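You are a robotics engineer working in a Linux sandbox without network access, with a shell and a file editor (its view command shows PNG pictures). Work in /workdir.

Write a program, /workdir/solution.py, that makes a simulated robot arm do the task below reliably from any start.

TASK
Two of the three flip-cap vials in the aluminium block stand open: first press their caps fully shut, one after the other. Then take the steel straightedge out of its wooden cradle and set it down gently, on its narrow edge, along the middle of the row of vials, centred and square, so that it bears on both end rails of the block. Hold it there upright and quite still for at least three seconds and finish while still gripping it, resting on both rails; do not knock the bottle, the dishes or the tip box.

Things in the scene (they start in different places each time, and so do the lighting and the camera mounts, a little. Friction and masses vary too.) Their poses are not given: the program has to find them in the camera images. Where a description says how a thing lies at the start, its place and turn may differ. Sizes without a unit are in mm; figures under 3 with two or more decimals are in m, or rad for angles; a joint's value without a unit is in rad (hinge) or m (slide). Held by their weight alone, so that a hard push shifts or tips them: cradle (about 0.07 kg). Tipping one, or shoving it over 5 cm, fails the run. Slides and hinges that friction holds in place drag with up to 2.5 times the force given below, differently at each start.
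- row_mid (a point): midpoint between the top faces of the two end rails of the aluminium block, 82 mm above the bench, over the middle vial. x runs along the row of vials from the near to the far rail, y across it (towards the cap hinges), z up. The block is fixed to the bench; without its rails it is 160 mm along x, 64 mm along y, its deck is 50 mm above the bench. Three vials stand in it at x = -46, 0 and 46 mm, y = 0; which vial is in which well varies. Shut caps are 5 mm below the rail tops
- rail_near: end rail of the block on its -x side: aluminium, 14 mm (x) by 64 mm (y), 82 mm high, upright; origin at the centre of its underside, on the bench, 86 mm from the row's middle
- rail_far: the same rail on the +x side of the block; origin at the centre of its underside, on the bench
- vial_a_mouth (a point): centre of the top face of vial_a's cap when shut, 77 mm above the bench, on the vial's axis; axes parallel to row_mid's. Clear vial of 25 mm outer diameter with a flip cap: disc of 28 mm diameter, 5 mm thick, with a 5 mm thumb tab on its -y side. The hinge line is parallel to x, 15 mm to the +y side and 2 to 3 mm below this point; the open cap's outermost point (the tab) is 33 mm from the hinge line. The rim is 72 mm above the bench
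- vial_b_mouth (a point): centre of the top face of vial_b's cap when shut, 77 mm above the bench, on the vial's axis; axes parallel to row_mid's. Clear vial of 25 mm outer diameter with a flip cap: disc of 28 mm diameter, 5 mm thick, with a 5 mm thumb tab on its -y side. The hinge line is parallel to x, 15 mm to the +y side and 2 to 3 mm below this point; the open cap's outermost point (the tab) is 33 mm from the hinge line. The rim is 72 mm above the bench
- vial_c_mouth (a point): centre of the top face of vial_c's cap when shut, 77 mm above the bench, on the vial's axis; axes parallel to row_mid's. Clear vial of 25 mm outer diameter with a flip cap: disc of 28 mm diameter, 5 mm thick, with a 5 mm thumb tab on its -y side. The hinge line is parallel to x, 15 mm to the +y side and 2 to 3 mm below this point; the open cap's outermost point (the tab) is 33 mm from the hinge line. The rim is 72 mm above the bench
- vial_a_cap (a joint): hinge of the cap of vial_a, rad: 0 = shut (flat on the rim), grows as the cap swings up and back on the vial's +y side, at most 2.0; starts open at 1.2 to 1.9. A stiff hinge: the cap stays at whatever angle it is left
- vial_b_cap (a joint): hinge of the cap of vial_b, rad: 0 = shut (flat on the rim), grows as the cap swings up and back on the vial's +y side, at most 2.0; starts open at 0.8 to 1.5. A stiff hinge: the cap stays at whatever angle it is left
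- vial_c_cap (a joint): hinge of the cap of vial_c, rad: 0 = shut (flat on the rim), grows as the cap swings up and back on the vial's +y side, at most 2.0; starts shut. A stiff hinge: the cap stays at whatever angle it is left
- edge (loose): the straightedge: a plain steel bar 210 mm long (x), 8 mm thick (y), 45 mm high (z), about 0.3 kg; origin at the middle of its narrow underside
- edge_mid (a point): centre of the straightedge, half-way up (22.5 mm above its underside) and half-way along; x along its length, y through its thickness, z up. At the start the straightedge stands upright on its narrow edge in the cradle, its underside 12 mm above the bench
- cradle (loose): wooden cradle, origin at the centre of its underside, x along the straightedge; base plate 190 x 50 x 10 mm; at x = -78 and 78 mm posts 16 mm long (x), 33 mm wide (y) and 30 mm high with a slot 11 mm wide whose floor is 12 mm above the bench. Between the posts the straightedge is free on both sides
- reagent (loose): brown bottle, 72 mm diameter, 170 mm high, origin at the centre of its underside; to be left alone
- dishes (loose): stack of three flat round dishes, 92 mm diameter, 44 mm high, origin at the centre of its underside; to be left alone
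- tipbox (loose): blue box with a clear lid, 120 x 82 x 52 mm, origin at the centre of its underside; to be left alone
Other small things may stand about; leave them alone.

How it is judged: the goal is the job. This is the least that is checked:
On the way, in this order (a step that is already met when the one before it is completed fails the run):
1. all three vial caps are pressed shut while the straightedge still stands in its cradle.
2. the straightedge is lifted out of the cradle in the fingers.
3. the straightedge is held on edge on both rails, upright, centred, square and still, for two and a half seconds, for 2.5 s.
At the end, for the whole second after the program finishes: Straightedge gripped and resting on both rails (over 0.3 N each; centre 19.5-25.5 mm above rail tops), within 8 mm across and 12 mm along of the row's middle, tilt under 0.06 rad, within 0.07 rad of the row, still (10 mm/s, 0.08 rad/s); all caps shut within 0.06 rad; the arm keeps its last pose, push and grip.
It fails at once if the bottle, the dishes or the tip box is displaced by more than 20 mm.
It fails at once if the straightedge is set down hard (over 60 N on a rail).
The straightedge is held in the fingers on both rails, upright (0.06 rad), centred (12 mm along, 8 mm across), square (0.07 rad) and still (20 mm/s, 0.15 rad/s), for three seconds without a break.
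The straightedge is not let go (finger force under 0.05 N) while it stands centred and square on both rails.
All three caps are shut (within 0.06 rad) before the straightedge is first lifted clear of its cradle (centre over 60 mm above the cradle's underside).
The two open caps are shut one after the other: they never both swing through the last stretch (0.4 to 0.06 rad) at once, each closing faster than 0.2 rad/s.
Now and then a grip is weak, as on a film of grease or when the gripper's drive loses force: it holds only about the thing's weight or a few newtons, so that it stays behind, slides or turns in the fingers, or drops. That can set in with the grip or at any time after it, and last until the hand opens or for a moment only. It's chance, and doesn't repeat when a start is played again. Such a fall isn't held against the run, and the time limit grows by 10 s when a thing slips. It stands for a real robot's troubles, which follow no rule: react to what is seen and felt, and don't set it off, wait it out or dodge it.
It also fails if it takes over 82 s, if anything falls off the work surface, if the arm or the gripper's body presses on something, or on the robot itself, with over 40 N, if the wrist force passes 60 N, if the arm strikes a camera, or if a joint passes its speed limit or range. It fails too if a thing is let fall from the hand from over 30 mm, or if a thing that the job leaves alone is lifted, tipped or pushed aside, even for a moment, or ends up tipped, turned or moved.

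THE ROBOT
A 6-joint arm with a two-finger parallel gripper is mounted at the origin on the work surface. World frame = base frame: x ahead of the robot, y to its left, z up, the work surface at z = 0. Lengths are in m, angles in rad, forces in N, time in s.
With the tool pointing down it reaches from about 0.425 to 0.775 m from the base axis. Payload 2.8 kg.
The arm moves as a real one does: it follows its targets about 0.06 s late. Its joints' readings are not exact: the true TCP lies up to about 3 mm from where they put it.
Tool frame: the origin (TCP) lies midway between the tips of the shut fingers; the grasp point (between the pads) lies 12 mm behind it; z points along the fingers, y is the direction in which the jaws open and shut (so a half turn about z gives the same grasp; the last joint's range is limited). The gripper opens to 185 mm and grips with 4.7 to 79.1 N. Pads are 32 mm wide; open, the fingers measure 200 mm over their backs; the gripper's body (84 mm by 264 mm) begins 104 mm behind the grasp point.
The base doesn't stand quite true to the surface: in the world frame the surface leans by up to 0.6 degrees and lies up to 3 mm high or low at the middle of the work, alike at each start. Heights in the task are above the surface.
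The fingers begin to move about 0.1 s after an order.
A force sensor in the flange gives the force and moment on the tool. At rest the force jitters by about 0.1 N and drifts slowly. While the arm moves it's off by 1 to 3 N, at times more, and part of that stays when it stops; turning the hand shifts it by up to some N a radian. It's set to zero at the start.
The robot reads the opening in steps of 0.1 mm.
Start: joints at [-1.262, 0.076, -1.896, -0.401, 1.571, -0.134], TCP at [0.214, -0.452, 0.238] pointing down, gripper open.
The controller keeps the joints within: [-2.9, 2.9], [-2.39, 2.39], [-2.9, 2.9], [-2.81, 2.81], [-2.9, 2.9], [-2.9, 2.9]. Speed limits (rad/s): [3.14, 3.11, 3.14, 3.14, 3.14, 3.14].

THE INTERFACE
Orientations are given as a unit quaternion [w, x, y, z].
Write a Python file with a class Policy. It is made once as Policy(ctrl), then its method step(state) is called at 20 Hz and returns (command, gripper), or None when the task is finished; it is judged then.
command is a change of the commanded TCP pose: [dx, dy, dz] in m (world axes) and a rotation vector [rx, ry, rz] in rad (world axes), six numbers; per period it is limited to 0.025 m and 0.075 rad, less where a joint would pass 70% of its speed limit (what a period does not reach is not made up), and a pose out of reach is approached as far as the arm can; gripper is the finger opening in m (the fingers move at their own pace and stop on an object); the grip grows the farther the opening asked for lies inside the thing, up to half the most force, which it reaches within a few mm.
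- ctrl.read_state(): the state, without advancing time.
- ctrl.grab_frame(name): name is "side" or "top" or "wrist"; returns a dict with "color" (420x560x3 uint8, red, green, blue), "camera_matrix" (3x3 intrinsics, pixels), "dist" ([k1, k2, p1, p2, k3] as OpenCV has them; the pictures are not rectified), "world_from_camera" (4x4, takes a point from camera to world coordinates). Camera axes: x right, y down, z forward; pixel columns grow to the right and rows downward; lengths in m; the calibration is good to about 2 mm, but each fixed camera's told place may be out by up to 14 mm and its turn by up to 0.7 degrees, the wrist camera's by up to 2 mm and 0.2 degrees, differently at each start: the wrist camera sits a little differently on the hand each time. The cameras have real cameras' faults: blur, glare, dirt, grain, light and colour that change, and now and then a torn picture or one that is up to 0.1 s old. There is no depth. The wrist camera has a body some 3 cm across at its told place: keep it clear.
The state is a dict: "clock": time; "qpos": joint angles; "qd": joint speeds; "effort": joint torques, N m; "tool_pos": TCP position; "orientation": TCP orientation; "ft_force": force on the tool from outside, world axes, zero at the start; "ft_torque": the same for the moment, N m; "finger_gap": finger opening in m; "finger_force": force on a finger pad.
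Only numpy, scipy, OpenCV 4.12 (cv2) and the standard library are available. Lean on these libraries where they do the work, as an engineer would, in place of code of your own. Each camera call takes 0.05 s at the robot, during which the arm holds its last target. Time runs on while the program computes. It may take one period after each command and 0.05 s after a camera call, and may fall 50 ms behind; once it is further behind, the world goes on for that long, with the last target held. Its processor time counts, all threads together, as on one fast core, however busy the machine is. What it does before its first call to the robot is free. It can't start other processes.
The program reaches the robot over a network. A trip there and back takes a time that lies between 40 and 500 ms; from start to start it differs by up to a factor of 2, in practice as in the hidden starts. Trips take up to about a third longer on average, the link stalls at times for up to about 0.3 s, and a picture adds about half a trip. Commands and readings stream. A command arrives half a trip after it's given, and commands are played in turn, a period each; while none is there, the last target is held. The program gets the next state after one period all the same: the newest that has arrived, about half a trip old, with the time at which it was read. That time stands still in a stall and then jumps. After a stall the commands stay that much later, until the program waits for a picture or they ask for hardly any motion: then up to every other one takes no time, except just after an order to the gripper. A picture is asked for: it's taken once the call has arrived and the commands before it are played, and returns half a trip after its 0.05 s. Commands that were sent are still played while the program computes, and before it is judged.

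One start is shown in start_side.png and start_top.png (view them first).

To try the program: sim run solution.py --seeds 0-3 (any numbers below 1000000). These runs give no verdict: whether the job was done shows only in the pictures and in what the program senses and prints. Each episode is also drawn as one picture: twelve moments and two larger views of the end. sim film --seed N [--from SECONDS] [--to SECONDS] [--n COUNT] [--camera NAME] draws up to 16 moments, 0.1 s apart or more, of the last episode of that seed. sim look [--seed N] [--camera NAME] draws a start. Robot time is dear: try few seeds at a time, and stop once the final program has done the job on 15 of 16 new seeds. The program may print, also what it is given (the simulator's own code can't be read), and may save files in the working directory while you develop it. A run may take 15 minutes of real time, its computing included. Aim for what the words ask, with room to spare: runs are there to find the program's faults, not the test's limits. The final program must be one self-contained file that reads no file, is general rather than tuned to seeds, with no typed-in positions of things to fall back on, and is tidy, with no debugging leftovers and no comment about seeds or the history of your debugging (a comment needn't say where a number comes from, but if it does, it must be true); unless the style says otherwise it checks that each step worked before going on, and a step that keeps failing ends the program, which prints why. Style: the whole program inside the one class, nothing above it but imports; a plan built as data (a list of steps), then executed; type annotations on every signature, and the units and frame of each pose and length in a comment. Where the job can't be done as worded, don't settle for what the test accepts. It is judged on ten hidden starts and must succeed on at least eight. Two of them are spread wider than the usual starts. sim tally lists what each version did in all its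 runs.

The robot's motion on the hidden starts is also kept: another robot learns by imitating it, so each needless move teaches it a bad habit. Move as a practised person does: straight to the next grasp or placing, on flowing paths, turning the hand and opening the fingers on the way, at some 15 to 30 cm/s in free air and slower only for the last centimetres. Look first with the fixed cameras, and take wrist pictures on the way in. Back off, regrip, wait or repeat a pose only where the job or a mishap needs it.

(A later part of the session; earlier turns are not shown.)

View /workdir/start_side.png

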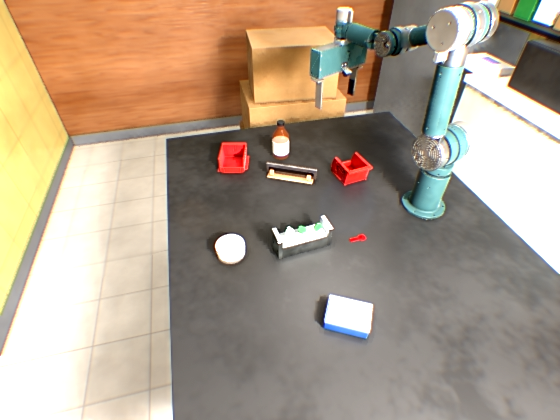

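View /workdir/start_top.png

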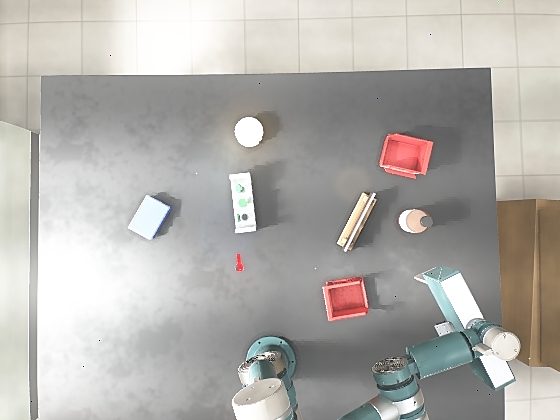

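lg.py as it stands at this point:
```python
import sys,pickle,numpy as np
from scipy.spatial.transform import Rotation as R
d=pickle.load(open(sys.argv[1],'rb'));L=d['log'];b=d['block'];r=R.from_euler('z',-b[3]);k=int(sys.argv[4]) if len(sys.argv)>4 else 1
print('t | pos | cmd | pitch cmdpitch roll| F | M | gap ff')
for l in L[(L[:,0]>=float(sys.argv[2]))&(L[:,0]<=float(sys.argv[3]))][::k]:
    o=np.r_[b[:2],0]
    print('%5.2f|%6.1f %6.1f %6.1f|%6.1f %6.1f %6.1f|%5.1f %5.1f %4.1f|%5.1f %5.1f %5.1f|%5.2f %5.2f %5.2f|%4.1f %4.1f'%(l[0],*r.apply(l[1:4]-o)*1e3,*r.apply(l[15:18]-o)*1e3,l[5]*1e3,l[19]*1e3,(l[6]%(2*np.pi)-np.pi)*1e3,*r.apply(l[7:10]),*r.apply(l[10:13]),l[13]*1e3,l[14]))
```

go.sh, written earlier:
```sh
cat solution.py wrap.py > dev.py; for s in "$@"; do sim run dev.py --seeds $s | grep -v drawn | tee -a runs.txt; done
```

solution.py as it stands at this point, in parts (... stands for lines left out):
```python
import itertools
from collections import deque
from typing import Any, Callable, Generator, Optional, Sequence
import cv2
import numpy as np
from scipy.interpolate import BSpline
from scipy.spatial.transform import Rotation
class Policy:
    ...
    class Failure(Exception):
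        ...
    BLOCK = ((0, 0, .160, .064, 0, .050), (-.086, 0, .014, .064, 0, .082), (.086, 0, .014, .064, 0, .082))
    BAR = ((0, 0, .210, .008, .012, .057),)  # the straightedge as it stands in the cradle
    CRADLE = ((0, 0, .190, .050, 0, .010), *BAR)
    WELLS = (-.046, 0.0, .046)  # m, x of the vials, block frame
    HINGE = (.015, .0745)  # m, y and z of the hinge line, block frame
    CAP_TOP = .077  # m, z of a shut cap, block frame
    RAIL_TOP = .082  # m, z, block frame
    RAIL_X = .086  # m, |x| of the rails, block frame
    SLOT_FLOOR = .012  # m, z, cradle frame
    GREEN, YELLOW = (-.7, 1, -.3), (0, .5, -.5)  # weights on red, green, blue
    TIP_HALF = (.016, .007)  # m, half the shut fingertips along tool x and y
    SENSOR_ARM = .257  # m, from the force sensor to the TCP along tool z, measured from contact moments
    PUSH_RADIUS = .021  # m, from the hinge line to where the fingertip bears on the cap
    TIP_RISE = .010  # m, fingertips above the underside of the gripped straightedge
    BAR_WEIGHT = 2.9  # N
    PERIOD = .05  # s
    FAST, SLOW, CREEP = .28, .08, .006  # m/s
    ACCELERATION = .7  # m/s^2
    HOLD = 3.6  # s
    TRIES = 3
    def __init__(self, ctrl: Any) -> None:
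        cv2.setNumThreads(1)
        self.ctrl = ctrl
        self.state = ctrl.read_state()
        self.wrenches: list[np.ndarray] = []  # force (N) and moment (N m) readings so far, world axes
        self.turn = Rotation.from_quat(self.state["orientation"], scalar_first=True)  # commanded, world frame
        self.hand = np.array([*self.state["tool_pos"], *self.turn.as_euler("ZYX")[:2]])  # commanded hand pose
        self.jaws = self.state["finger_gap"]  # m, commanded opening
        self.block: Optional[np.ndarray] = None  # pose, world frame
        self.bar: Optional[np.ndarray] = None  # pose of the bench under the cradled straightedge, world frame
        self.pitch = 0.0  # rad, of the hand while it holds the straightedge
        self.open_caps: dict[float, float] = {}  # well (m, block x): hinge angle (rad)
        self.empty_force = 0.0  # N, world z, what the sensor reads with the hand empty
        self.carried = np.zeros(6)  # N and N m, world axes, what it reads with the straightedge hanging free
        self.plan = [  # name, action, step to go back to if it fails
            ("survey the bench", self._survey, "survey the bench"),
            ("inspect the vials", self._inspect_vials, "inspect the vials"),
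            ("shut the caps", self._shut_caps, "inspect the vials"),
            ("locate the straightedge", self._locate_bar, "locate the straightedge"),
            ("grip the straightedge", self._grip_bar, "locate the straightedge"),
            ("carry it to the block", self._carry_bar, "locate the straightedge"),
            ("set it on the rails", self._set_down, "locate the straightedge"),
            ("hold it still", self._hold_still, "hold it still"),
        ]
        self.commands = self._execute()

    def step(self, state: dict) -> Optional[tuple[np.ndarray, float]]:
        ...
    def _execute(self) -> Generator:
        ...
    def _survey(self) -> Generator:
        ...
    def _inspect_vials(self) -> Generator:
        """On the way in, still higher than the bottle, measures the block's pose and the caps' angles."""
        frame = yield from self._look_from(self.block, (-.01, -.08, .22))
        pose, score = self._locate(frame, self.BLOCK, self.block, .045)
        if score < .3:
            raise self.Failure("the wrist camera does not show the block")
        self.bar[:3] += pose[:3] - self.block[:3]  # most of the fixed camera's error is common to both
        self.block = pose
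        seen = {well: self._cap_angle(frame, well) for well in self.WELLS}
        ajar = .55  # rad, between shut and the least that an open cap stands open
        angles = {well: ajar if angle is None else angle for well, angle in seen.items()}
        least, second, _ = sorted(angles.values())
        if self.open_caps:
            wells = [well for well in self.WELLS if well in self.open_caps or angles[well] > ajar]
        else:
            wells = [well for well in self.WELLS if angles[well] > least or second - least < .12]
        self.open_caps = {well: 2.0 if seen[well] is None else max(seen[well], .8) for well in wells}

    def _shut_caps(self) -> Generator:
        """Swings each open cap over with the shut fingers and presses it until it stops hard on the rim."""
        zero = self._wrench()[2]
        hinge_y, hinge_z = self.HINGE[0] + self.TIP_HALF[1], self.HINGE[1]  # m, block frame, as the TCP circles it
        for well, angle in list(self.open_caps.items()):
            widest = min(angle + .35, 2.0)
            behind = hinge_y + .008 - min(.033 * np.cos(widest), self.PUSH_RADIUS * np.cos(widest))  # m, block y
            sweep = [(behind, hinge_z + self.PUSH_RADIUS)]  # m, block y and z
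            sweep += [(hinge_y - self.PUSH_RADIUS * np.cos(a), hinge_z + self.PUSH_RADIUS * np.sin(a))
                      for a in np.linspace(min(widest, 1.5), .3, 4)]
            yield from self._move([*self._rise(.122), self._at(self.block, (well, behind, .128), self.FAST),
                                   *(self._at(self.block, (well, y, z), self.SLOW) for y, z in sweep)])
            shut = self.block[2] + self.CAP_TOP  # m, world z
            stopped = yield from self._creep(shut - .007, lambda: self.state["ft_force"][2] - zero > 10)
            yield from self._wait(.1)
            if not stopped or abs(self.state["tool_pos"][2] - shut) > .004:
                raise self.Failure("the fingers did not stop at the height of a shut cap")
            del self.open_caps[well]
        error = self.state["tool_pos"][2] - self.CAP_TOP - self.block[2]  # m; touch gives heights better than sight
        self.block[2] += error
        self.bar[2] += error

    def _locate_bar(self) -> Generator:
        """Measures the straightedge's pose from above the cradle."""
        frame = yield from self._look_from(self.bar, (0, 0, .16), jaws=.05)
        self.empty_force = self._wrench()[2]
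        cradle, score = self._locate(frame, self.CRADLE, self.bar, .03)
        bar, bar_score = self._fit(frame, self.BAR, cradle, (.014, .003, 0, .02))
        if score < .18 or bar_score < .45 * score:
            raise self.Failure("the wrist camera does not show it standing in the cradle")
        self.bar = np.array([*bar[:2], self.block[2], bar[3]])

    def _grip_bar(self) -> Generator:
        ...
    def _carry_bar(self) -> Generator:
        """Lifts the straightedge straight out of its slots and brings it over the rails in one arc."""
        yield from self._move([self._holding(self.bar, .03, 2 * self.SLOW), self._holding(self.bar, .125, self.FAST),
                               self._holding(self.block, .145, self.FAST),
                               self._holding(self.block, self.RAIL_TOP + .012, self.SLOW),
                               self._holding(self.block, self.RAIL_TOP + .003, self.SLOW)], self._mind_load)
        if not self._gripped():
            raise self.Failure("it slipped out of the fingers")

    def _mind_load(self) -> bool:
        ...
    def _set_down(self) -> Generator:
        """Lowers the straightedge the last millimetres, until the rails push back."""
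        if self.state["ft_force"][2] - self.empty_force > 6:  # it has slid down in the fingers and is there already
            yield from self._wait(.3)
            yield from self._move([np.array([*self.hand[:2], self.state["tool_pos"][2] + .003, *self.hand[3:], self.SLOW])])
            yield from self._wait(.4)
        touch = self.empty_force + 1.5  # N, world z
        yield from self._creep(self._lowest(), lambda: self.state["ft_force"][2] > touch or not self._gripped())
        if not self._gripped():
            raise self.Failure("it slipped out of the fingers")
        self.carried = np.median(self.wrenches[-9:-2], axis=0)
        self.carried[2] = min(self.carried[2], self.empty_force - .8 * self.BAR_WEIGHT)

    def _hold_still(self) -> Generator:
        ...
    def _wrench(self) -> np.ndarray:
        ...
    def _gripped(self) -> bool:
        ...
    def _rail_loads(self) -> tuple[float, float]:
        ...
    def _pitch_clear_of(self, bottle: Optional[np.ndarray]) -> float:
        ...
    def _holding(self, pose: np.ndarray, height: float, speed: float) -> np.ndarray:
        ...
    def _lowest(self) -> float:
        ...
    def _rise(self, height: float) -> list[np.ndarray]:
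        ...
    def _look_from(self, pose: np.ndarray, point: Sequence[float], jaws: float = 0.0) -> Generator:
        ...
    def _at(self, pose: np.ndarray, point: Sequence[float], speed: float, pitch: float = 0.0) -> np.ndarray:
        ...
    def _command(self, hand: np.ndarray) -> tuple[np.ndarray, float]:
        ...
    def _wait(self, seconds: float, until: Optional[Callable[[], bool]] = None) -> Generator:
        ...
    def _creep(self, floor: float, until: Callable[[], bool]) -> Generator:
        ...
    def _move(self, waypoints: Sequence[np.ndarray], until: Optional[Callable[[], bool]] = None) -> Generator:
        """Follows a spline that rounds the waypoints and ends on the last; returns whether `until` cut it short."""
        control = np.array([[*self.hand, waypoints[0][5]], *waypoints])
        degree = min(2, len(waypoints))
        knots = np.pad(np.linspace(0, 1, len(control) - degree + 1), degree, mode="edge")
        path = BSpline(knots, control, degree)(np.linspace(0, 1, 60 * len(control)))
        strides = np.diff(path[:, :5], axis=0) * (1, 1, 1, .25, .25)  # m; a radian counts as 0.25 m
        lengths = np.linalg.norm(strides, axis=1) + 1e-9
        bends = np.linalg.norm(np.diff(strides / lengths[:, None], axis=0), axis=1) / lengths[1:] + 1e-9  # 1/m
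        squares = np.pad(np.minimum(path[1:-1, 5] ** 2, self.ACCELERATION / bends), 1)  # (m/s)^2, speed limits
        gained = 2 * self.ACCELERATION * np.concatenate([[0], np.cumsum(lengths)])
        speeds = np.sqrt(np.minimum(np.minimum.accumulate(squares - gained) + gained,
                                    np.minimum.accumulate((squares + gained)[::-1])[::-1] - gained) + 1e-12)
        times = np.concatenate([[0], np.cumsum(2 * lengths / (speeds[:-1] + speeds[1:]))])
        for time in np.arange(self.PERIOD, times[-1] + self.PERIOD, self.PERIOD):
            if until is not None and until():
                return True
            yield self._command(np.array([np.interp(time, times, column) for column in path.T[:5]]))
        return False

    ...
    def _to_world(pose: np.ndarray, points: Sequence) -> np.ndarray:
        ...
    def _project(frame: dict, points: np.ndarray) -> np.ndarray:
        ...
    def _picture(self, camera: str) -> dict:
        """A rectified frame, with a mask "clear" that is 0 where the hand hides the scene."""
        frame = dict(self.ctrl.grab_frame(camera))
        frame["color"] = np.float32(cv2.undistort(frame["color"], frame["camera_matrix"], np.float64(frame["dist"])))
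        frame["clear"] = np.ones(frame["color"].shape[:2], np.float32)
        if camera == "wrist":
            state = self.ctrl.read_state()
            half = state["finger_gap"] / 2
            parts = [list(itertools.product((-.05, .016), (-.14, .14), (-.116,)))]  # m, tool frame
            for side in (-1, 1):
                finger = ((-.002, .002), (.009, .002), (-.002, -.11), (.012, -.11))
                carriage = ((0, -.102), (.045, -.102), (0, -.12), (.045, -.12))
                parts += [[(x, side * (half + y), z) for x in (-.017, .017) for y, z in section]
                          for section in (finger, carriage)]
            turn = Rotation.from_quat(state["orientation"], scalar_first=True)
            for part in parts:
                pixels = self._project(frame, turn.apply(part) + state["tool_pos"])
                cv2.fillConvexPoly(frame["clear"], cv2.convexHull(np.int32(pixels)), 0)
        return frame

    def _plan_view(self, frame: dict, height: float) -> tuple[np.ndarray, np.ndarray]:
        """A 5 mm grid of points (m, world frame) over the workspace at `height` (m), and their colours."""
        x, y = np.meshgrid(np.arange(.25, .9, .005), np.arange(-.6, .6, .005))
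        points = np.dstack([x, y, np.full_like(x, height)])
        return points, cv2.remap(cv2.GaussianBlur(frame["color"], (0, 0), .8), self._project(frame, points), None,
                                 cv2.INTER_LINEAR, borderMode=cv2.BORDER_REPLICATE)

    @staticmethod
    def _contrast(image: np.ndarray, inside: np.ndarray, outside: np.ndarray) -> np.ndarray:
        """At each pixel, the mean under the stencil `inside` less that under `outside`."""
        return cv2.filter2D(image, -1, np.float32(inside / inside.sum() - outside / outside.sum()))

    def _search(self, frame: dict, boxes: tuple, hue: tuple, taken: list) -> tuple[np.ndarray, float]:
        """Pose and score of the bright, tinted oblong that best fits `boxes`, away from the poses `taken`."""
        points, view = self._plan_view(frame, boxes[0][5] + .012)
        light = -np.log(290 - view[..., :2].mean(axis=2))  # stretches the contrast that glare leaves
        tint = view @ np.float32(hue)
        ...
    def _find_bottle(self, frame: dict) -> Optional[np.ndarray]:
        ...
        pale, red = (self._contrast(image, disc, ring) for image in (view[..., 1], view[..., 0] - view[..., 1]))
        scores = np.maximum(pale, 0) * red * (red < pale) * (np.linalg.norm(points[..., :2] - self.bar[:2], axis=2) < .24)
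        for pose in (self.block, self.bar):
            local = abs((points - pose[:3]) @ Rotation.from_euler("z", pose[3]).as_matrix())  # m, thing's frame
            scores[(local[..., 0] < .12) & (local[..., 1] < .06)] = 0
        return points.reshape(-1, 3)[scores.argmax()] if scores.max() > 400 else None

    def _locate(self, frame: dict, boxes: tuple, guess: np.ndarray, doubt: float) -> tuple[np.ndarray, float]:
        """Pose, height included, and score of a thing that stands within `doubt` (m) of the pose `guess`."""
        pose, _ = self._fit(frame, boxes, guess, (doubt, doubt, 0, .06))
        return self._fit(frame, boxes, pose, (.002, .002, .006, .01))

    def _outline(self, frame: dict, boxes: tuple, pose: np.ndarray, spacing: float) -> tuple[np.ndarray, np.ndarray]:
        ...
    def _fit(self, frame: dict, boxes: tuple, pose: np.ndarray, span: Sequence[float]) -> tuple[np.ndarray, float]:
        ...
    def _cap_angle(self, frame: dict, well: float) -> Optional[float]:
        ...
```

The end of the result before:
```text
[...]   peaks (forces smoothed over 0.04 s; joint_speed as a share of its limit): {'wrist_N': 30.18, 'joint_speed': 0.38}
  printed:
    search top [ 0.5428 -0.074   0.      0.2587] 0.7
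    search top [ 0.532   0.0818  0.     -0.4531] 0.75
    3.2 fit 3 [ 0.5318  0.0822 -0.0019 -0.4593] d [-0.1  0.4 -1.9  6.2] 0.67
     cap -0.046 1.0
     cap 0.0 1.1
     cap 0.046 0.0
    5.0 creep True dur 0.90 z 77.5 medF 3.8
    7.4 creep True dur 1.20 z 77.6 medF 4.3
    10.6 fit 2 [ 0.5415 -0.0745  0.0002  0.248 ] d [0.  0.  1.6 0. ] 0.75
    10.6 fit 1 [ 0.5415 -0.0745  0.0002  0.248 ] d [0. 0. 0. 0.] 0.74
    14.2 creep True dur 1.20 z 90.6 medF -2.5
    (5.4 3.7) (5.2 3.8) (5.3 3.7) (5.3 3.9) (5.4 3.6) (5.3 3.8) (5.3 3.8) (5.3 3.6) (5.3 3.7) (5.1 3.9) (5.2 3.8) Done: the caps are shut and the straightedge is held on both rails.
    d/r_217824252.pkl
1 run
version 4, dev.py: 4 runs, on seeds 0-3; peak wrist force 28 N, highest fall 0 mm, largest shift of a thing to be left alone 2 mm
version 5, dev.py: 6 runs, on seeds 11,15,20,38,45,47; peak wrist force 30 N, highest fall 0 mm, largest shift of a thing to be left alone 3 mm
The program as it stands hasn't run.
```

```bash
cd /workdir; sim tally; python3 lg.py d/r_217753051.pkl 11.7 23 4;  p=$(sim film --seed 38 --from 11.8 --to 15.1 --n 12 --camera side | awk '{print $2}'); cp $p b.png; p=$(sim film --seed 47 --from 12 --to 15.3 --n 12 --camera side | awk '{print $2}'); cp $p a.png
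```

View /workdir/b.png

View /workdir/a.png

```text
version 1, probe.py: 1 runs, on seeds 0; peak wrist force 0 N, highest fall 0 mm, largest shift of a thing to be left alone 0 mm
version 2, probe.py: 6 runs, on seeds 0-2,9,11,20; peak wrist force 60 N, highest fall 0 mm, largest shift of a thing to be left alone 31 mm
version 3, dev.py: 2 runs, on seeds 0-1; peak wrist force 43 N, highest fall 0 mm, largest shift of a thing to be left alone 2 mm
version 4, dev.py: 4 runs, on seeds 0-3; peak wrist force 28 N, highest fall 0 mm, largest shift of a thing to be left alone 2 mm
version 5, dev.py: 6 runs, on seeds 11,15,20,38,45,47; peak wrist force 30 N, highest fall 0 mm, largest shift of a thing to be left alone 3 mm
The program as it stands hasn't run.
t | pos | cmd | pitch cmdpitch roll| F | M | gap ff
11.97|-170.5 -297.0  159.4|-170.6 -296.9  157.2| -1.5 -12.9 -0.4|  0.9   0.3   0.0| 0.02 -0.04 -0.04|50.0  0.0
12.18|-168.3 -298.8  158.4|-169.7 -297.9  145.1|-39.6 -113.4 -2.1|  0.9  -0.5   0.5| 0.02 -0.05 -0.04|36.9  0.0
12.38|-166.3 -300.8  147.9|-168.1 -299.8  120.9|-173.0 -298.8 -4.0|  0.5   0.3   1.3| 0.13  0.16 -0.03|26.1  0.0
12.57|-166.2 -301.5  125.6|-167.0 -301.2   98.9|-310.3 -429.3 -3.1|  0.8   0.1   0.6| 0.26  0.35 -0.02|26.0  0.0
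12.78|-167.5 -300.9  101.0|-166.8 -301.4   82.8|-392.7 -450.0 -0.4| -0.2   0.4  -0.9| 0.40  0.56 -0.01|26.0  0.0
12.97|-165.9 -302.5   86.3|-166.8 -301.4   48.3|-410.2 -450.0 -2.9| -0.5   0.5   2.8| 0.32  0.41 -0.03|26.0  0.0
13.17|-168.4 -300.0   48.5|-166.8 -301.4   28.4|-398.0 -450.0  0.2|  1.2   0.3  -0.7| 0.38  0.53 -0.02|26.0  0.0
13.38|-168.1 -300.3   33.5|-166.8 -301.4   27.7|-397.4 -450.0  0.4|  0.4   0.8  -0.4| 0.37  0.49 -0.03|26.0  0.0
13.57|-166.7 -301.4   34.7|-166.8 -301.4   28.6|-402.0 -450.0 -0.0|  0.7   2.0  -0.8| 0.63  0.43  0.01| 7.9 39.5
13.78|-166.3 -301.8   37.1|-166.8 -301.4   49.6|-401.9 -450.0 -0.1|  0.1   1.4  -4.8| 0.60  0.82 -0.02| 7.9 39.5
13.97|-165.1 -303.4   65.3|-166.8 -301.4   86.5|-405.3 -450.0 -0.9| -0.8   1.2  -3.2| 0.51  0.75 -0.02| 7.9 39.5
14.17|-164.5 -304.0  103.1|-162.7 -294.3  112.1|-411.8 -450.0 -2.6|  1.0   1.0  -1.5| 0.44  0.62 -0.02| 7.9 39.5
14.38|-160.2 -291.5  125.8|-143.7 -261.0  132.3|-405.6 -450.0 -1.1|  0.3  -0.8  -3.1| 0.31  0.83 -0.09| 7.9 39.5
14.57|-138.2 -252.8  143.7|-119.1 -218.1  143.1|-406.3 -450.0  1.2| -0.2   0.1  -3.7| 0.39  0.75 -0.03| 7.9 39.5
14.78|-113.1 -208.8  152.2| -93.6 -173.6  148.9|-404.9 -450.0  1.6|  0.4   0.3  -3.0| 0.35  0.79 -0.02| 7.9 39.5
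14.97| -87.4 -164.0  156.8| -67.8 -128.6  152.0|-404.2 -450.0  1.8| -0.3   0.9  -3.0| 0.29  0.80 -0.02| 7.9 39.5
15.18| -61.0 -119.3  162.4| -42.3  -84.0  153.5|-409.3 -450.0  0.8|  0.3   0.6  -2.5| 0.22  0.82 -0.02| 7.9 39.5
15.38| -35.4  -75.1  163.6| -17.7  -41.1  152.1|-409.8 -450.0  0.8|  0.9  -1.0  -3.3| 0.15  0.82 -0.02| 7.9 39.5
15.57| -11.1  -33.2  161.4|   1.2   -8.0  145.0|-410.5 -450.0  0.7|  1.1   1.7  -2.5| 0.16  0.81  0.00| 7.9 39.5
15.78|   3.9   -5.1  149.9|   5.8   -0.0  131.3|-403.5 -450.0  1.2|  0.7   1.3  -3.5| 0.19  0.83  0.04| 7.9 39.5
15.97|   8.7   -1.6  135.0|   5.8   -0.0  108.3|-409.9 -450.0 -1.2|  0.5   0.6  -0.2| 0.04  0.69 -0.03| 7.9 19.3
16.18|   7.7   -1.4  111.3|   5.8   -0.0  100.6|-403.9 -450.0 -0.0|  0.7   0.4  -3.5| 0.05  0.89 -0.03| 7.9 19.3
16.38|   6.7   -1.4  106.8|   5.8   -0.0  100.5|-402.3 -450.0 -0.0|  0.3   0.8  -2.6| 0.05  0.83 -0.02| 7.9 19.3
16.57|   6.2   -0.9  106.4|   5.8   -0.0  100.3|-401.5 -450.0  0.3|  0.7   0.8  -2.3| 0.06  0.85 -0.02| 7.9 19.3
16.77|   6.0   -0.6  106.3|   5.8   -0.0  100.1|-401.5 -450.0 -0.2|  0.7   0.7  -2.6| 0.06  0.82 -0.03| 7.9 19.3
16.98|   6.0   -0.6  106.5|   5.8   -0.0   99.9|-401.9 -450.0 -0.2|  0.7   0.8  -2.4| 0.06  0.83 -0.03| 7.9 19.3
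17.05|   6.0   -0.6  106.5|   5.8   -0.0   99.7|-402.1 -450.0 -0.3|  0.7   1.0  -2.3| 0.06  0.83 -0.03| 7.9 19.3
17.38|   6.1   -0.6  106.6|   5.8   -0.0   99.6|-402.4 -450.0 -0.3|  0.7   0.8  -2.2| 0.06  0.82 -0.03| 7.9 19.3
17.57|   6.2   -0.6  106.9|   5.8   -0.0   99.4|-403.6 -450.0 -0.5|  0.7   0.7  -2.4| 0.05  0.84 -0.03| 7.9 19.3
17.77|   6.3   -0.6  107.1|   5.8   -0.0   99.2|-404.1 -450.0 -0.7|  0.4   0.8  -2.8| 0.06  0.84 -0.03| 7.9 19.3
17.98|   6.4   -0.7  107.3|   5.8   -0.0   99.0|-404.7 -450.0 -0.8|  0.3   0.7  -2.7| 0.06  0.84 -0.02| 7.9 19.3
18.18|   6.3   -0.6  106.7|   5.8   -0.0   98.8|-404.0 -450.0 -0.6| -0.1   0.7  -2.4| 0.05  0.85 -0.02| 7.9 19.3
18.38|   6.2   -0.6  105.8|   5.8   -0.0   98.7|-402.9 -450.0 -0.4|  0.3   1.0  -2.3| 0.06  0.84 -0.03| 7.9 19.3
18.57|   6.1   -0.6  105.4|   5.8   -0.0   98.5|-402.6 -450.0 -0.4|  0.5   0.8  -2.5| 0.05  0.84 -0.02| 7.9 19.3
18.77|   5.8   -0.5  104.9|   5.8   -0.0   98.3|-401.8 -450.0 -0.2|  0.4   1.0  -2.4| 0.05  0.85 -0.02| 7.9 19.3
18.98|   5.8   -0.5  104.8|   5.8   -0.0   98.1|-401.9 -450.0 -0.2|  0.3   0.8  -2.4| 0.06  0.84 -0.03| 7.9 19.3
19.18|   5.9   -0.6  104.6|   5.8   -0.0   97.9|-401.9 -450.0 -0.1|  0.3   0.6  -2.6| 0.06  0.84 -0.03| 7.9 19.3
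19.38|   5.9   -0.6  104.4|   5.8   -0.0   97.8|-402.0 -450.0 -0.1|  0.6   0.9  -2.6| 0.06  0.83 -0.03| 7.9 19.3
19.57|   5.9   -0.6  104.3|   5.8   -0.0   97.6|-402.0 -450.0 -0.1|  0.5   0.9  -2.6| 0.06  0.83 -0.03| 7.9 19.3
19.77|   5.9   -0.6  104.1|   5.8   -0.0   97.4|-402.0 -450.0 -0.1|  0.4   0.6  -2.6| 0.05  0.84 -0.03| 7.9 19.3
19.98|   5.9   -0.6  103.9|   5.8   -0.0   97.2|-402.1 -450.0 -0.1|  0.5   0.7  -2.5| 0.06  0.83 -0.02| 7.9 19.3
20.18|   5.9   -0.6  103.8|   5.8   -0.0   97.0|-402.1 -450.0 -0.1|  0.5   0.9  -2.4| 0.06  0.83 -0.03| 7.9 19.3
20.38|   6.0   -0.6  103.6|   5.8   -0.0   96.9|-402.1 -450.0 -0.1|  0.6   0.6  -2.6| 0.05  0.84 -0.02| 7.9 19.3
20.57|   6.0   -0.6  103.4|   5.8   -0.0   96.7|-402.2 -450.0 -0.1|  0.7   0.6  -2.5| 0.05  0.83 -0.02| 7.9 19.3
20.77|   6.0   -0.6  103.3|   5.8   -0.0   96.5|-402.2 -450.0 -0.1|  0.5   0.8  -2.3| 0.05  0.82 -0.02| 7.9 19.3
20.98|   6.0   -0.6  103.1|   5.8   -0.0   96.3|-402.2 -450.0 -0.1|  0.5   0.8  -2.6| 0.05  0.83 -0.03| 7.9 19.3
21.18|   6.0   -0.6  102.9|   5.8   -0.0   96.1|-402.3 -450.0 -0.1|  0.2   0.7  -2.5| 0.06  0.84 -0.02| 7.9 19.3
21.38|   6.0   -0.6  102.8|   5.8   -0.0   96.0|-402.4 -450.0 -0.1|  0.6   0.8  -2.0| 0.06  0.85 -0.03| 7.9 19.3
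21.57|   6.1   -0.6  102.8|   5.8   -0.0   95.8|-402.7 -450.0 -0.2|  0.3   1.0  -1.0| 0.07  0.90 -0.03| 7.9 19.3
21.77|   6.2   -0.6  102.7|   5.8   -0.0   95.6|-403.0 -450.0 -0.4|  0.1   1.1   0.5| 0.11  0.95 -0.03| 7.9 19.3
21.98|   6.2   -0.6  102.6|   5.8   -0.0   95.5|-403.1 -450.0 -0.4|  0.5   1.2   1.3| 0.09  0.82 -0.03| 7.9 19.3
22.18|   6.2   -0.6  102.5|   5.8   -0.0   95.5|-403.2 -450.0 -0.4|  1.3   0.9   2.0| 0.06  0.58 -0.03| 7.9 19.3
22.38|   6.2   -0.6  102.5|   5.8   -0.0   95.0|-403.2 -443.8 -0.4|  1.6   0.8   2.1| 0.05  0.58 -0.03| 7.9 19.3
22.57|   6.7   -0.7  102.4|   5.8   -0.0   95.0|-401.8 -443.8 -0.1| -2.3   1.0  13.8| 0.13  0.10  0.01| 7.9 19.3
22.77|   6.7   -0.7  102.4|   5.8   -0.0   95.0|-401.8 -443.8 -0.1| -2.2   1.2  13.6| 0.13  0.09  0.00| 7.9 19.3
22.97|   6.7   -0.7  102.4|   5.8   -0.0   95.0|-401.8 -443.8 -0.1| -2.3   1.0  13.9| 0.12  0.10  0.00| 7.9 19.3
```

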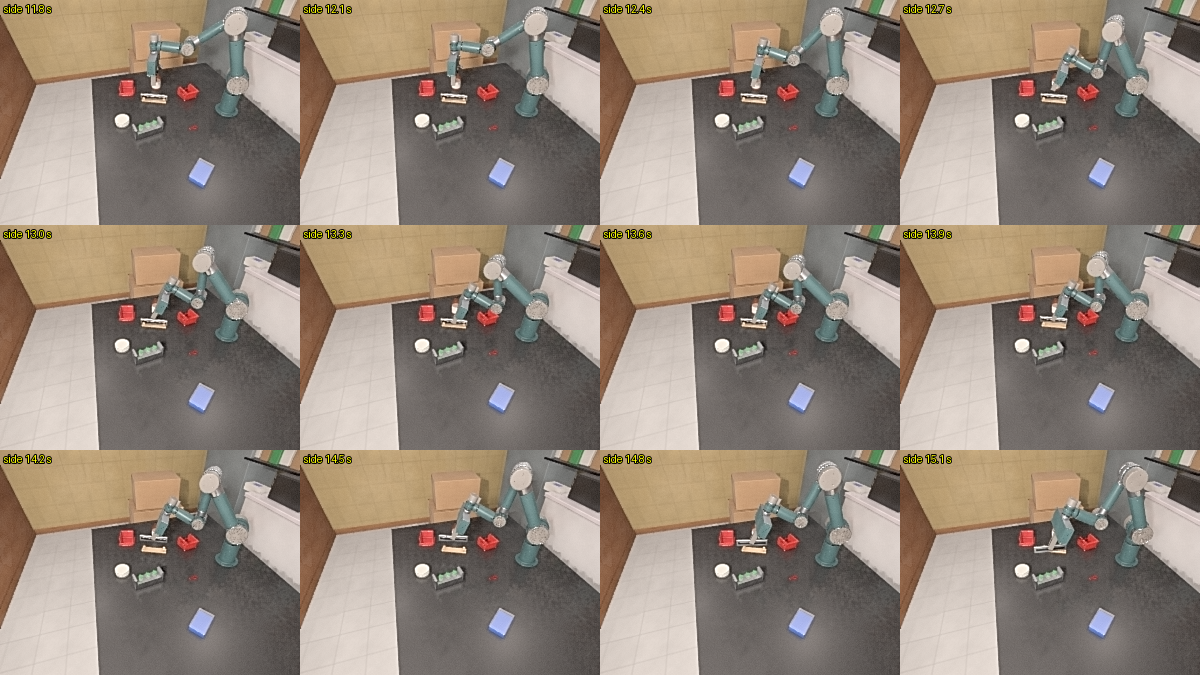

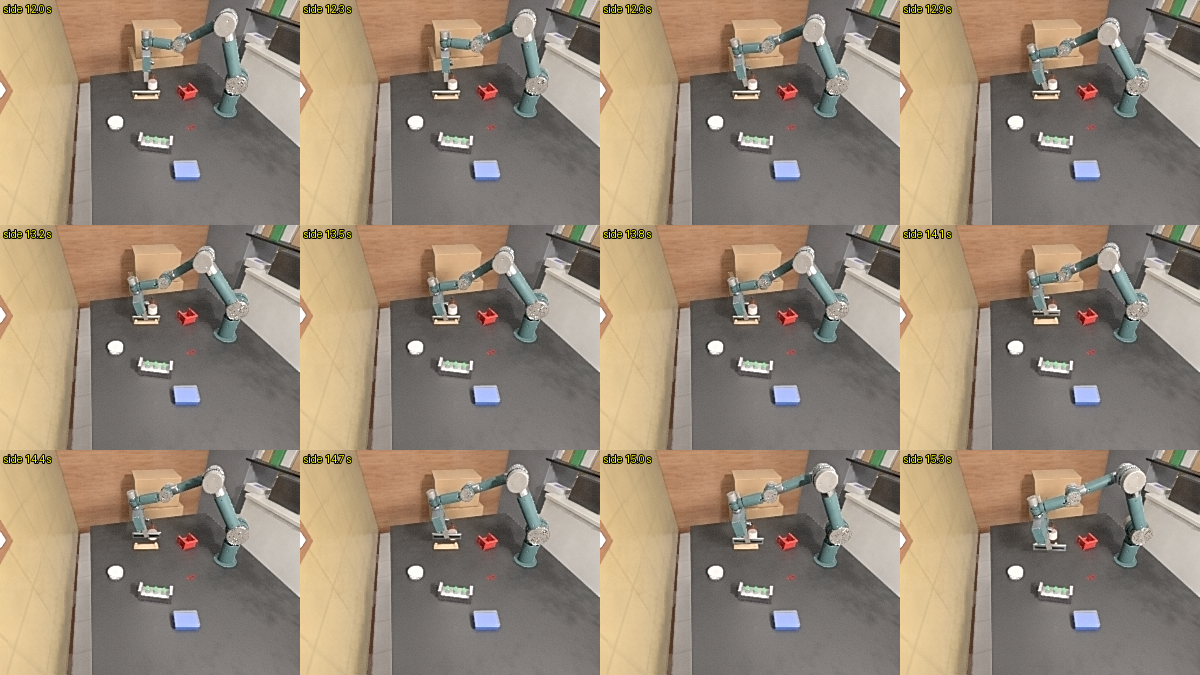

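```bash
cd /workdir; cat > t6.py <<'E'
from solution import *
import pickle,glob
np.set_printoptions(suppress=True,precision=2,linewidth=170)
v=Policy.__new__(Policy);ims=[]
for n in sorted(glob.glob('d/r_217*')):
    d=pickle.load(open(n,'rb'));f=[p for p in d['pics'] if p['cam']=='wrist'][0];st=f['st'];R=Rotation.from_quat(st['orientation'],scalar_first=True)
    y,z=np.meshgrid(np.arange(-50,51)*.0002,np.linspace(-.04,-.005,30))
    P=R.apply(np.dstack([y*0+.016,y,z]).reshape(-1,3))+st['tool_pos']
    im=cv2.remap(f['color'].astype(np.float32),v._project(f,P.reshape(*y.shape,3)),None,cv2.INTER_LINEAR);ims.append(im)
    w=np.lib.stride_tricks.sliding_window_view(im.mean((0,2)),61);c=[np.corrcoef(a,a[::-1])[0,1] for a in w]
    L=d['log'];k=np.where((L[:,14]>10)&(L[:,13]>.005))[0][0];r=Rotation.from_euler('z',-d['bar'][3])
    print(n,round((np.argmax(c)-20)*.2,1),round(max(c),2),[1e3*Rotation.from_quat(p['st']['orientation'],scalar_first=True).inv().apply(p['world_from_camera'][:3,3]-p['st']['tool_pos']) for p in d['pics'] if p['cam']=='wrist'],r.apply(L[k-1:k+5,10:13]-L[k-3,10:13])[:,0])
cv2.imwrite('m.png',cv2.resize(np.vstack(ims)[...,::-1],None,fx=4,fy=2))
E
python3 t6.py
```

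View /workdir/m.png

```text
d/r_217228983.pkl -1.6 0.96 [array([  71.19,   -4.31, -210.19]), array([  71.19,   -4.34, -210.17])] [-0.01  0.35  0.17  0.11  0.05  0.  ]
d/r_217229132.pkl 0.0 0.75 [array([  71.19,   -4.37, -210.22]), array([  71.11,   -4.3 , -210.15])] [ 0.   -0.05  0.   -0.01  0.01  0.01]
d/r_217229347.pkl -0.6 0.86 [array([  71.2 ,   -4.32, -210.19]), array([  71.08,   -4.28, -210.16])] [ 0.    0.16 -0.   -0.03 -0.    0.06]
d/r_217230783.pkl -0.2 0.86 [array([  71.2 ,   -4.36, -210.24]), array([  71.18,   -4.31, -210.16])] [ 0.01 -0.18 -0.16 -0.26  0.   -0.06]
d/r_217730690.pkl 0.4 0.91 [array([  71.21,   -4.35, -210.24]), array([  71.19,   -4.32, -210.15])] [-0.01 -0.03  0.1  -0.01  0.01  0.  ]
d/r_217753051.pkl -0.2 0.97 [array([  71.21,   -4.32, -210.23]), array([  71.38,   -4.59, -210.04])] [-0.    0.25 -0.01  0.02 -0.    0.01]
d/r_217769243.pkl 3.0 0.7 [array([  71.21,   -4.32, -210.24]), array([  71.19,   -4.33, -210.18])] [-0.01 -0.04 -0.01  0.01  0.02 -0.1 ]
d/r_217788691.pkl -0.6 0.86 [array([  71.16,   -4.32, -210.25]), array([  71.13,   -4.37, -210.22])] [-0.   -0.14 -0.05  0.04 -0.01 -0.05]
d/r_217807960.pkl -0.4 0.72 [array([  71.19,   -4.34, -210.12]), array([  71.19,   -4.37, -210.14])] [-0.13  0.17  0.21  0.17  0.04 -0.01]
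d/r_217824252.pkl -2.6 0.81 [array([  71.09,   -4.34, -210.03]), array([  71.14,   -4.57, -209.98])] [ 0.   -0.09  0.06  0.05 -0.03 -0.04]
[ WARN:0@0.438] global loadsave.cpp:1063 imwrite_ Unsupported depth image for selected encoder is fallbacked to CV_8U.
```

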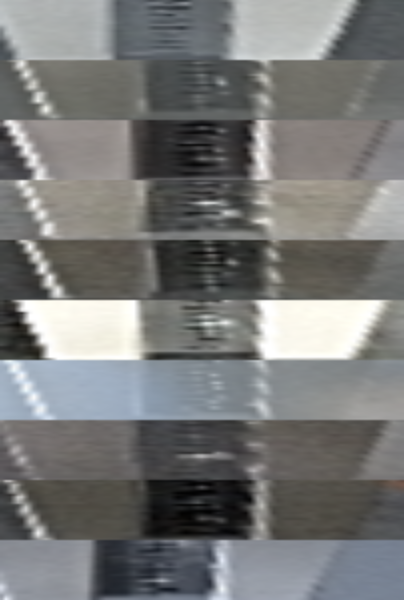

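```bash
cd /workdir; python3 - <<'E'
s=open('solution.py').read()
def rep(a,b):
    global s
    assert s.count(a)==1,a
    s=s.replace(a,b)
rep("(1, 1, 1, .25, .25)  # m; a radian counts as 0.25 m","(1, 1, 1, .25, .5)  # m; turning counts as travel too")
rep('''        error = self.state["tool_pos"][2] - self.CAP_TOP - self.block[2]  # m; touch gives heights better than sight
        self.block[2] += error
        self.bar[2] += error
''','''        self.block[2] = self.state["tool_pos"][2] - self.CAP_TOP  # touch gives the height better than sight
''')
rep("self.bar = np.array([*bar[:2], self.block[2], bar[3]])","bar[2] = np.clip(bar[2], self.block[2] - .003, self.block[2] + .003)\n        self.bar = bar")
rep("self.RAIL_TOP + .003, self.SLOW","self.RAIL_TOP + .004, self.SLOW")
rep("touch = self.empty_force + 1.5","touch = self.empty_force + 3.5")
rep("self._locate(frame, self.CRADLE, self.bar, .03)","self._locate(frame, self.CRADLE, self.bar)")
rep("self._locate(frame, self.BLOCK, self.block, .045)","self._locate(frame, self.BLOCK, self.block)")
rep("guess: np.ndarray, doubt: float)","guess: np.ndarray)");rep("within `doubt` (m) of","within a fixed camera's error of");rep("(doubt, doubt, 0, .06)","(.045, .045, 0, .06)")
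rep("        self.pitch = 0.0 ","        self.camera_error = 0.0  # m, tool y, by which the wrist camera's told place is out\n        self.pitch = 0.0 ")
a=s.index('        if camera == "wrist":');b=s.index('    def _plan_view')
s=s[:a]+'''        if camera == "wrist":
            state = self.ctrl.read_state()
            turn = Rotation.from_quat(state["orientation"], scalar_first=True)
            if state["finger_gap"] < .001:
                self.camera_error = self._seam_offset(frame, state["tool_pos"], turn)
            frame["world_from_camera"] = np.array(frame["world_from_camera"])
            frame["world_from_camera"][:3, 3] -= turn.apply((0, self.camera_error, 0))
            for part in self._hand_parts(state["finger_gap"]):
                pixels = self._project(frame, turn.apply(part) + state["tool_pos"])
                cv2.fillConvexPoly(frame["clear"], cv2.convexHull(np.int32(pixels)), 0)
        return frame

    @staticmethod
    def _hand_parts(gap: float) -> list[list[tuple]]:
        """Corners (m, tool frame) of the parts of the hand that the wrist camera sees at the opening `gap` (m)."""
        body = list(itertools.product((-.05, .016), (-.14, .14), (-.116,)))
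        finger = ((-.002, .002), (.009, .002), (-.002, -.11), (.012, -.11))  # m, outward from the pad and tool z
        carriage = ((0, -.102), (.045, -.102), (0, -.12), (.045, -.12))  # likewise
        return [body] + [[(x, side * (gap / 2 + y), z) for x in (-.017, .017) for y, z in section]
                         for side in (-1, 1) for section in (finger, carriage)]

    def _seam_offset(self, frame: dict, tcp: np.ndarray, turn: Rotation) -> float:
        """Where (m, tool y) the dark band of the shut pads appears, for the TCP at `tcp` (m, world frame)."""
        y, z = np.meshgrid(np.arange(-40, 41) * .0002, np.linspace(-.04, -.01, 30))  # m, tool frame
        points = np.dstack([np.full_like(y, self.TIP_HALF[0]), y, z]) @ turn.as_matrix().T + tcp
        profile = cv2.remap(frame["color"], self._project(frame, points), None, cv2.INTER_LINEAR).mean(axis=(0, 2))
        windows = np.lib.stride_tricks.sliding_window_view(profile, 45)
        darkness = np.minimum(*(side[:, :7].mean(axis=1) - side[:, 8:15].mean(axis=1)
                                for side in (windows, windows[:, ::-1])))
        return float(y[0, 22 + darkness.argmax()]) if darkness.max() > 10 else 0.0

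'''+s[b:]
open('solution.py','w').write(s)
w=open('wrap.py').read()
w=w.replace("print(n);","print(n,'camerr',s.camera_error);")
open('wrap.py','w').write(w)
t=open('t6.py').read()
t=t[:t.index('    y,z=')]+"    f['color']=np.float32(f['color']);print(n,v._seam_offset(f,st['tool_pos'],R))\n"
exec(t)
E
sh go.sh 200-203 204-207 | grep -v -e search -e ' cap '; sim tally | tail -2
```

```text
d/r_217228983.pkl -0.0016
d/r_217229132.pkl 0.0
d/r_217229347.pkl -0.0004
d/r_217230783.pkl 0.0
d/r_217730690.pkl 0.0004
d/r_217753051.pkl -0.0002
d/r_217769243.pkl -0.0004
d/r_217788691.pkl -0.0006000000000000001
d/r_217807960.pkl -0.0002
d/r_217824252.pkl -0.0024000000000000002
seed 200: ran (20.82 s, 0.74 s of it while the program computed)
  peaks (forces smoothed over 0.04 s; joint_speed as a share of its limit): {'wrist_N': 20.79, 'joint_speed': 0.35}
  printed:
    3.4 fit 3 [ 0.6333  0.0806 -0.0028 -0.3238] d [-0.3  1.1 -2.8  0. ] 0.68
    5.3 creep True dur 0.85 z 78.5 medF 2.9
    7.9 creep True dur 0.95 z 78.6 medF 3.1
    10.6 fit 2 [ 0.6564 -0.0654 -0.002   0.2098] d [0.3 0.1 0.8 0. ] 0.66
    10.6 fit 1 [ 0.6595 -0.0644 -0.002   0.2125] d [3.1 0.9 0.  2.7] 0.64
    14.1 creep True dur 1.50 z 91.2 medF -2.4
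    (7.0 3.8) (7.0 3.9) (7.3 3.6) (7.2 3.7) (7.3 3.7) (7.1 3.7) (7.3 3.7) (7.4 3.6) (7.3 3.6) (7.2 3.6) (7.0 3.8) Done: the caps are shut and the straightedge is held on both rails.
    d/r_218531358.pkl camerr -0.001
seed 201: ran (23.51 s, 0.78 s of it while the program computed)
  peaks (forces smoothed over 0.04 s; joint_speed as a share of its limit): {'wrist_N': 36.78, 'joint_speed': 0.26}
  printed:
    bottle [ 0.43 -0.39  0.1 ] 0.0
    3.9 fit 3 [ 0.5302  0.2081 -0.0028  0.0866] d [-0.4  0.6 -2.8  0. ] 0.72
    5.6 creep True dur 1.10 z 77.9 medF 2.7
    8.4 creep True dur 1.04 z 77.9 medF 3.2
    12.2 fit 2 [ 0.5909 -0.2339 -0.0012 -0.1405] d [ 0.3 -0.   1.6  0. ] 0.69
    12.2 fit 1 [ 0.5886 -0.2333 -0.0012 -0.1432] d [-2.3  0.6  0.  -2.6] 0.66
    16.6 creep True dur 1.75 z 90.2 medF -2.6
    (6.6 3.8) (6.8 3.5) (6.8 3.8) (6.8 3.7) (6.7 3.7) (6.8 3.6) (6.6 3.8) (6.7 3.7) (6.8 3.7) (6.9 3.5) (6.7 3.7) Done: the caps are shut and the straightedge is held on both rails.
    d/r_218532923.pkl camerr -0.0004
seed 202: ran (23.01 s, 0.78 s of it while the program computed)
  peaks (forces smoothed over 0.04 s; joint_speed as a share of its limit): {'wrist_N': 23.5, 'joint_speed': 0.22}
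  printed:
    bottle [ 0.665 -0.435  0.1  ] 0.3
    3.9 fit 3 [ 0.553   0.2061 -0.0038  0.1864] d [-0.5  1.2 -3.8  3.1] 0.67
    5.8 creep True dur 0.65 z 78.9 medF 1.5
    8.0 creep True dur 0.75 z 78.8 medF 2.8
    11.6 fit 2 [ 0.6458 -0.2522 -0.0006  0.2227] d [0.8 0.2 3.2 0. ] 0.62
    11.6 fit 1 [ 0.6467 -0.2517 -0.0006  0.2227] d [1.  0.5 0.  0. ] 0.49
    16.6 creep True dur 1.15 z 96.5 medF -1.5
    (6.2 4.9) (6.2 4.8) (6.2 4.7) (6.3 4.6) (6.1 4.9) (6.3 4.7) (6.3 4.7) (6.4 4.6) (6.2 4.7) (6.2 4.8) (6.4 4.5) Done: the caps are shut and the straightedge is held on both rails.
    d/r_218532227.pkl camerr -0.0012000000000000001
seed 203: ran (21.87 s, 0.75 s of it while the program computed)
  peaks (forces smoothed over 0.04 s; joint_speed as a share of its limit): {'wrist_N': 23.14, 'joint_speed': 0.31}
  printed:
    3.9 fit 3 [ 0.5557  0.2574 -0.0056 -0.2682] d [-0.9  1.2 -5.6  9.3] 0.65
    5.7 creep True dur 0.46 z 80.4 medF 3.1
    7.9 creep True dur 0.55 z 80.4 medF 2.0
    10.9 fit 2 [ 0.642  -0.0576 -0.0032  0.4653] d [0.2 0.1 2.4 0. ] 0.73
    10.9 fit 1 [ 0.6435 -0.0565 -0.0032  0.4653] d [1.5 1.1 0.  0. ] 0.75
    15.0 creep True dur 1.71 z 89.1 medF -3.7
    (6.7 3.2) (6.4 3.3) (6.7 3.2) (6.7 3.2) (6.3 3.4) (6.7 3.2) (6.6 3.3) (6.4 3.4) (6.5 3.3) (6.5 3.4) (6.4 3.4) Done: the caps are shut and the straightedge is held on both rails.
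    d/r_218531390.pkl camerr 0.0
4 run
seed 204: ran (23.29 s, 0.72 s of it while the program computed)
  peaks (forces smoothed over 0.04 s; joint_speed as a share of its limit): {'wrist_N': 25.4, 'joint_speed': 0.3}
  printed:
    bottle [ 0.455 -0.38   0.1  ] 0.0
    3.8 fit 3 [ 0.5115  0.2984 -0.0028 -0.2802] d [-0.4  0.8 -2.8 -3.1] 0.74
    5.6 creep True dur 0.89 z 77.4 medF 4.3
    8.3 creep True dur 0.95 z 77.5 medF 2.2
    12.1 fit 2 [ 0.5904 -0.2031 -0.0004 -0.1466] d [0.6 0.2 2.4 0. ] 0.7
    12.1 fit 1 [ 0.5914 -0.2033 -0.0004 -0.1466] d [ 1.  -0.2  0.   0. ] 0.68
    16.8 creep True dur 1.35 z 90.9 medF -2.2
    (6.9 2.5) (7.0 2.4) (6.8 2.6) (6.8 2.6) (6.7 2.4) (6.9 2.5) (6.9 2.5) (6.8 2.5) (7.1 2.4) (6.9 2.5) (6.9 2.5) Done: the caps are shut and the straightedge is held on both rails.
    d/r_218551173.pkl camerr -0.0012000000000000001
seed 205: ran (28.02 s, 0.8 s of it while the program computed)
  peaks (forces smoothed over 0.04 s; joint_speed as a share of its limit): {'wrist_N': 24.59, 'joint_speed': 0.34}
  printed:
    bottle [ 0.445 -0.41   0.1  ] 0.45
    3.4 fit 3 [ 0.5466  0.1255 -0.0019 -0.3156] d [-0.1  0.7 -1.9  0. ] 0.63
    5.3 creep True dur 1.00 z 77.4 medF 3.9
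    7.9 creep True dur 1.00 z 77.4 medF 3.6
    11.6 fit 2 [ 0.5162 -0.308   0.0005 -0.5189] d [ 0.6 -0.   2.4  0. ] 0.68
    11.6 fit 1 [ 0.516  -0.3079  0.0005 -0.5215] d [-0.2  0.1  0.  -2.6] 0.54
    Could not carry it to the block: it slipped out of the fingers.
    16.3 fit 2 [ 0.5165 -0.3079  0.0013 -0.5215] d [ 0.2 -0.1  0.8  0. ] 0.66
    16.3 fit 1 [ 0.5161 -0.307   0.0013 -0.5242] d [-0.4  0.9  0.  -2.7] 0.57
    21.5 creep True dur 1.30 z 100.4 medF -4.4
    (9.2 5.5) (9.3 5.3) (9.3 5.3) (9.2 5.5) (9.2 5.4) (9.1 5.4) (9.3 5.3) (9.2 5.3) (9.2 5.4) (9.4 5.1) (9.3 5.3) Done: the caps are shut and the straightedge is held on both rails.
    d/r_218557774.pkl camerr -0.0012000000000000001
seed 206: ran (23.22 s, 0.66 s of it while the program computed)
  peaks (forces smoothed over 0.04 s; joint_speed as a share of its limit): {'wrist_N': 19.27, 'joint_speed': 0.28}
  printed:
    bottle [ 0.65 -0.42  0.1 ] 0.0
    3.7 fit 3 [ 0.591   0.2371 -0.0028 -0.1816] d [-0.2  0.7 -2.8 -3.1] 0.7
    5.5 creep True dur 0.95 z 77.7 medF 3.4
    8.1 creep True dur 1.00 z 77.7 medF 2.8
    11.9 fit 2 [ 0.6781 -0.1887 -0.0012  0.617 ] d [0.  0.  1.6 0. ] 0.71
    11.9 fit 1 [ 0.6771 -0.1895 -0.0012  0.617 ] d [-1.1 -0.8  0.   0. ] 0.71
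    16.4 creep True dur 1.60 z 90.4 medF -2.1
    (5.7 4.1) (5.5 4.3) (5.6 4.2) (5.4 4.3) (5.6 4.2) (5.8 4.0) (5.8 4.1) (5.6 4.2) (5.7 4.1) (5.7 4.1) (5.6 4.2) Done: the caps are shut and the straightedge is held on both rails.
    d/r_218551179.pkl camerr -0.0004
seed 207: ran (21.08 s, 0.71 s of it while the program computed)
  peaks (forces smoothed over 0.04 s; joint_speed as a share of its limit): {'wrist_N': 19.58, 'joint_speed': 0.33}
  printed:
    3.6 fit 3 [0.6111 0.1115 0.     0.0693] d [0. 0. 0. 0.] 0.57
    5.5 creep True dur 1.15 z 75.6 medF 2.9
    8.2 creep True dur 1.21 z 75.5 medF 3.8
    11.3 fit 2 [ 0.528  -0.0631 -0.0008  0.1689] d [-0.3 -0.  -0.8  0. ] 0.73
    11.3 fit 1 [ 0.5277 -0.0632 -0.0008  0.1689] d [-0.3 -0.   0.   0. ] 0.69
    14.7 creep True dur 1.15 z 92.4 medF -2.5
    (6.6 3.0) (6.5 3.0) (6.7 2.8) (6.7 2.7) (6.7 2.9) (6.5 2.9) (6.7 2.8) (6.6 2.7) (6.5 2.9) (6.5 2.9) (6.6 2.8) Done: the caps are shut and the straightedge is held on both rails.
    d/r_218549359.pkl camerr -0.0014
4 run
version 6, dev.py: 8 runs, on seeds 200-207; peak wrist force 37 N, highest fall 0 mm, largest shift of a thing to be left alone 2 mm
The program as it stands hasn't run.
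```

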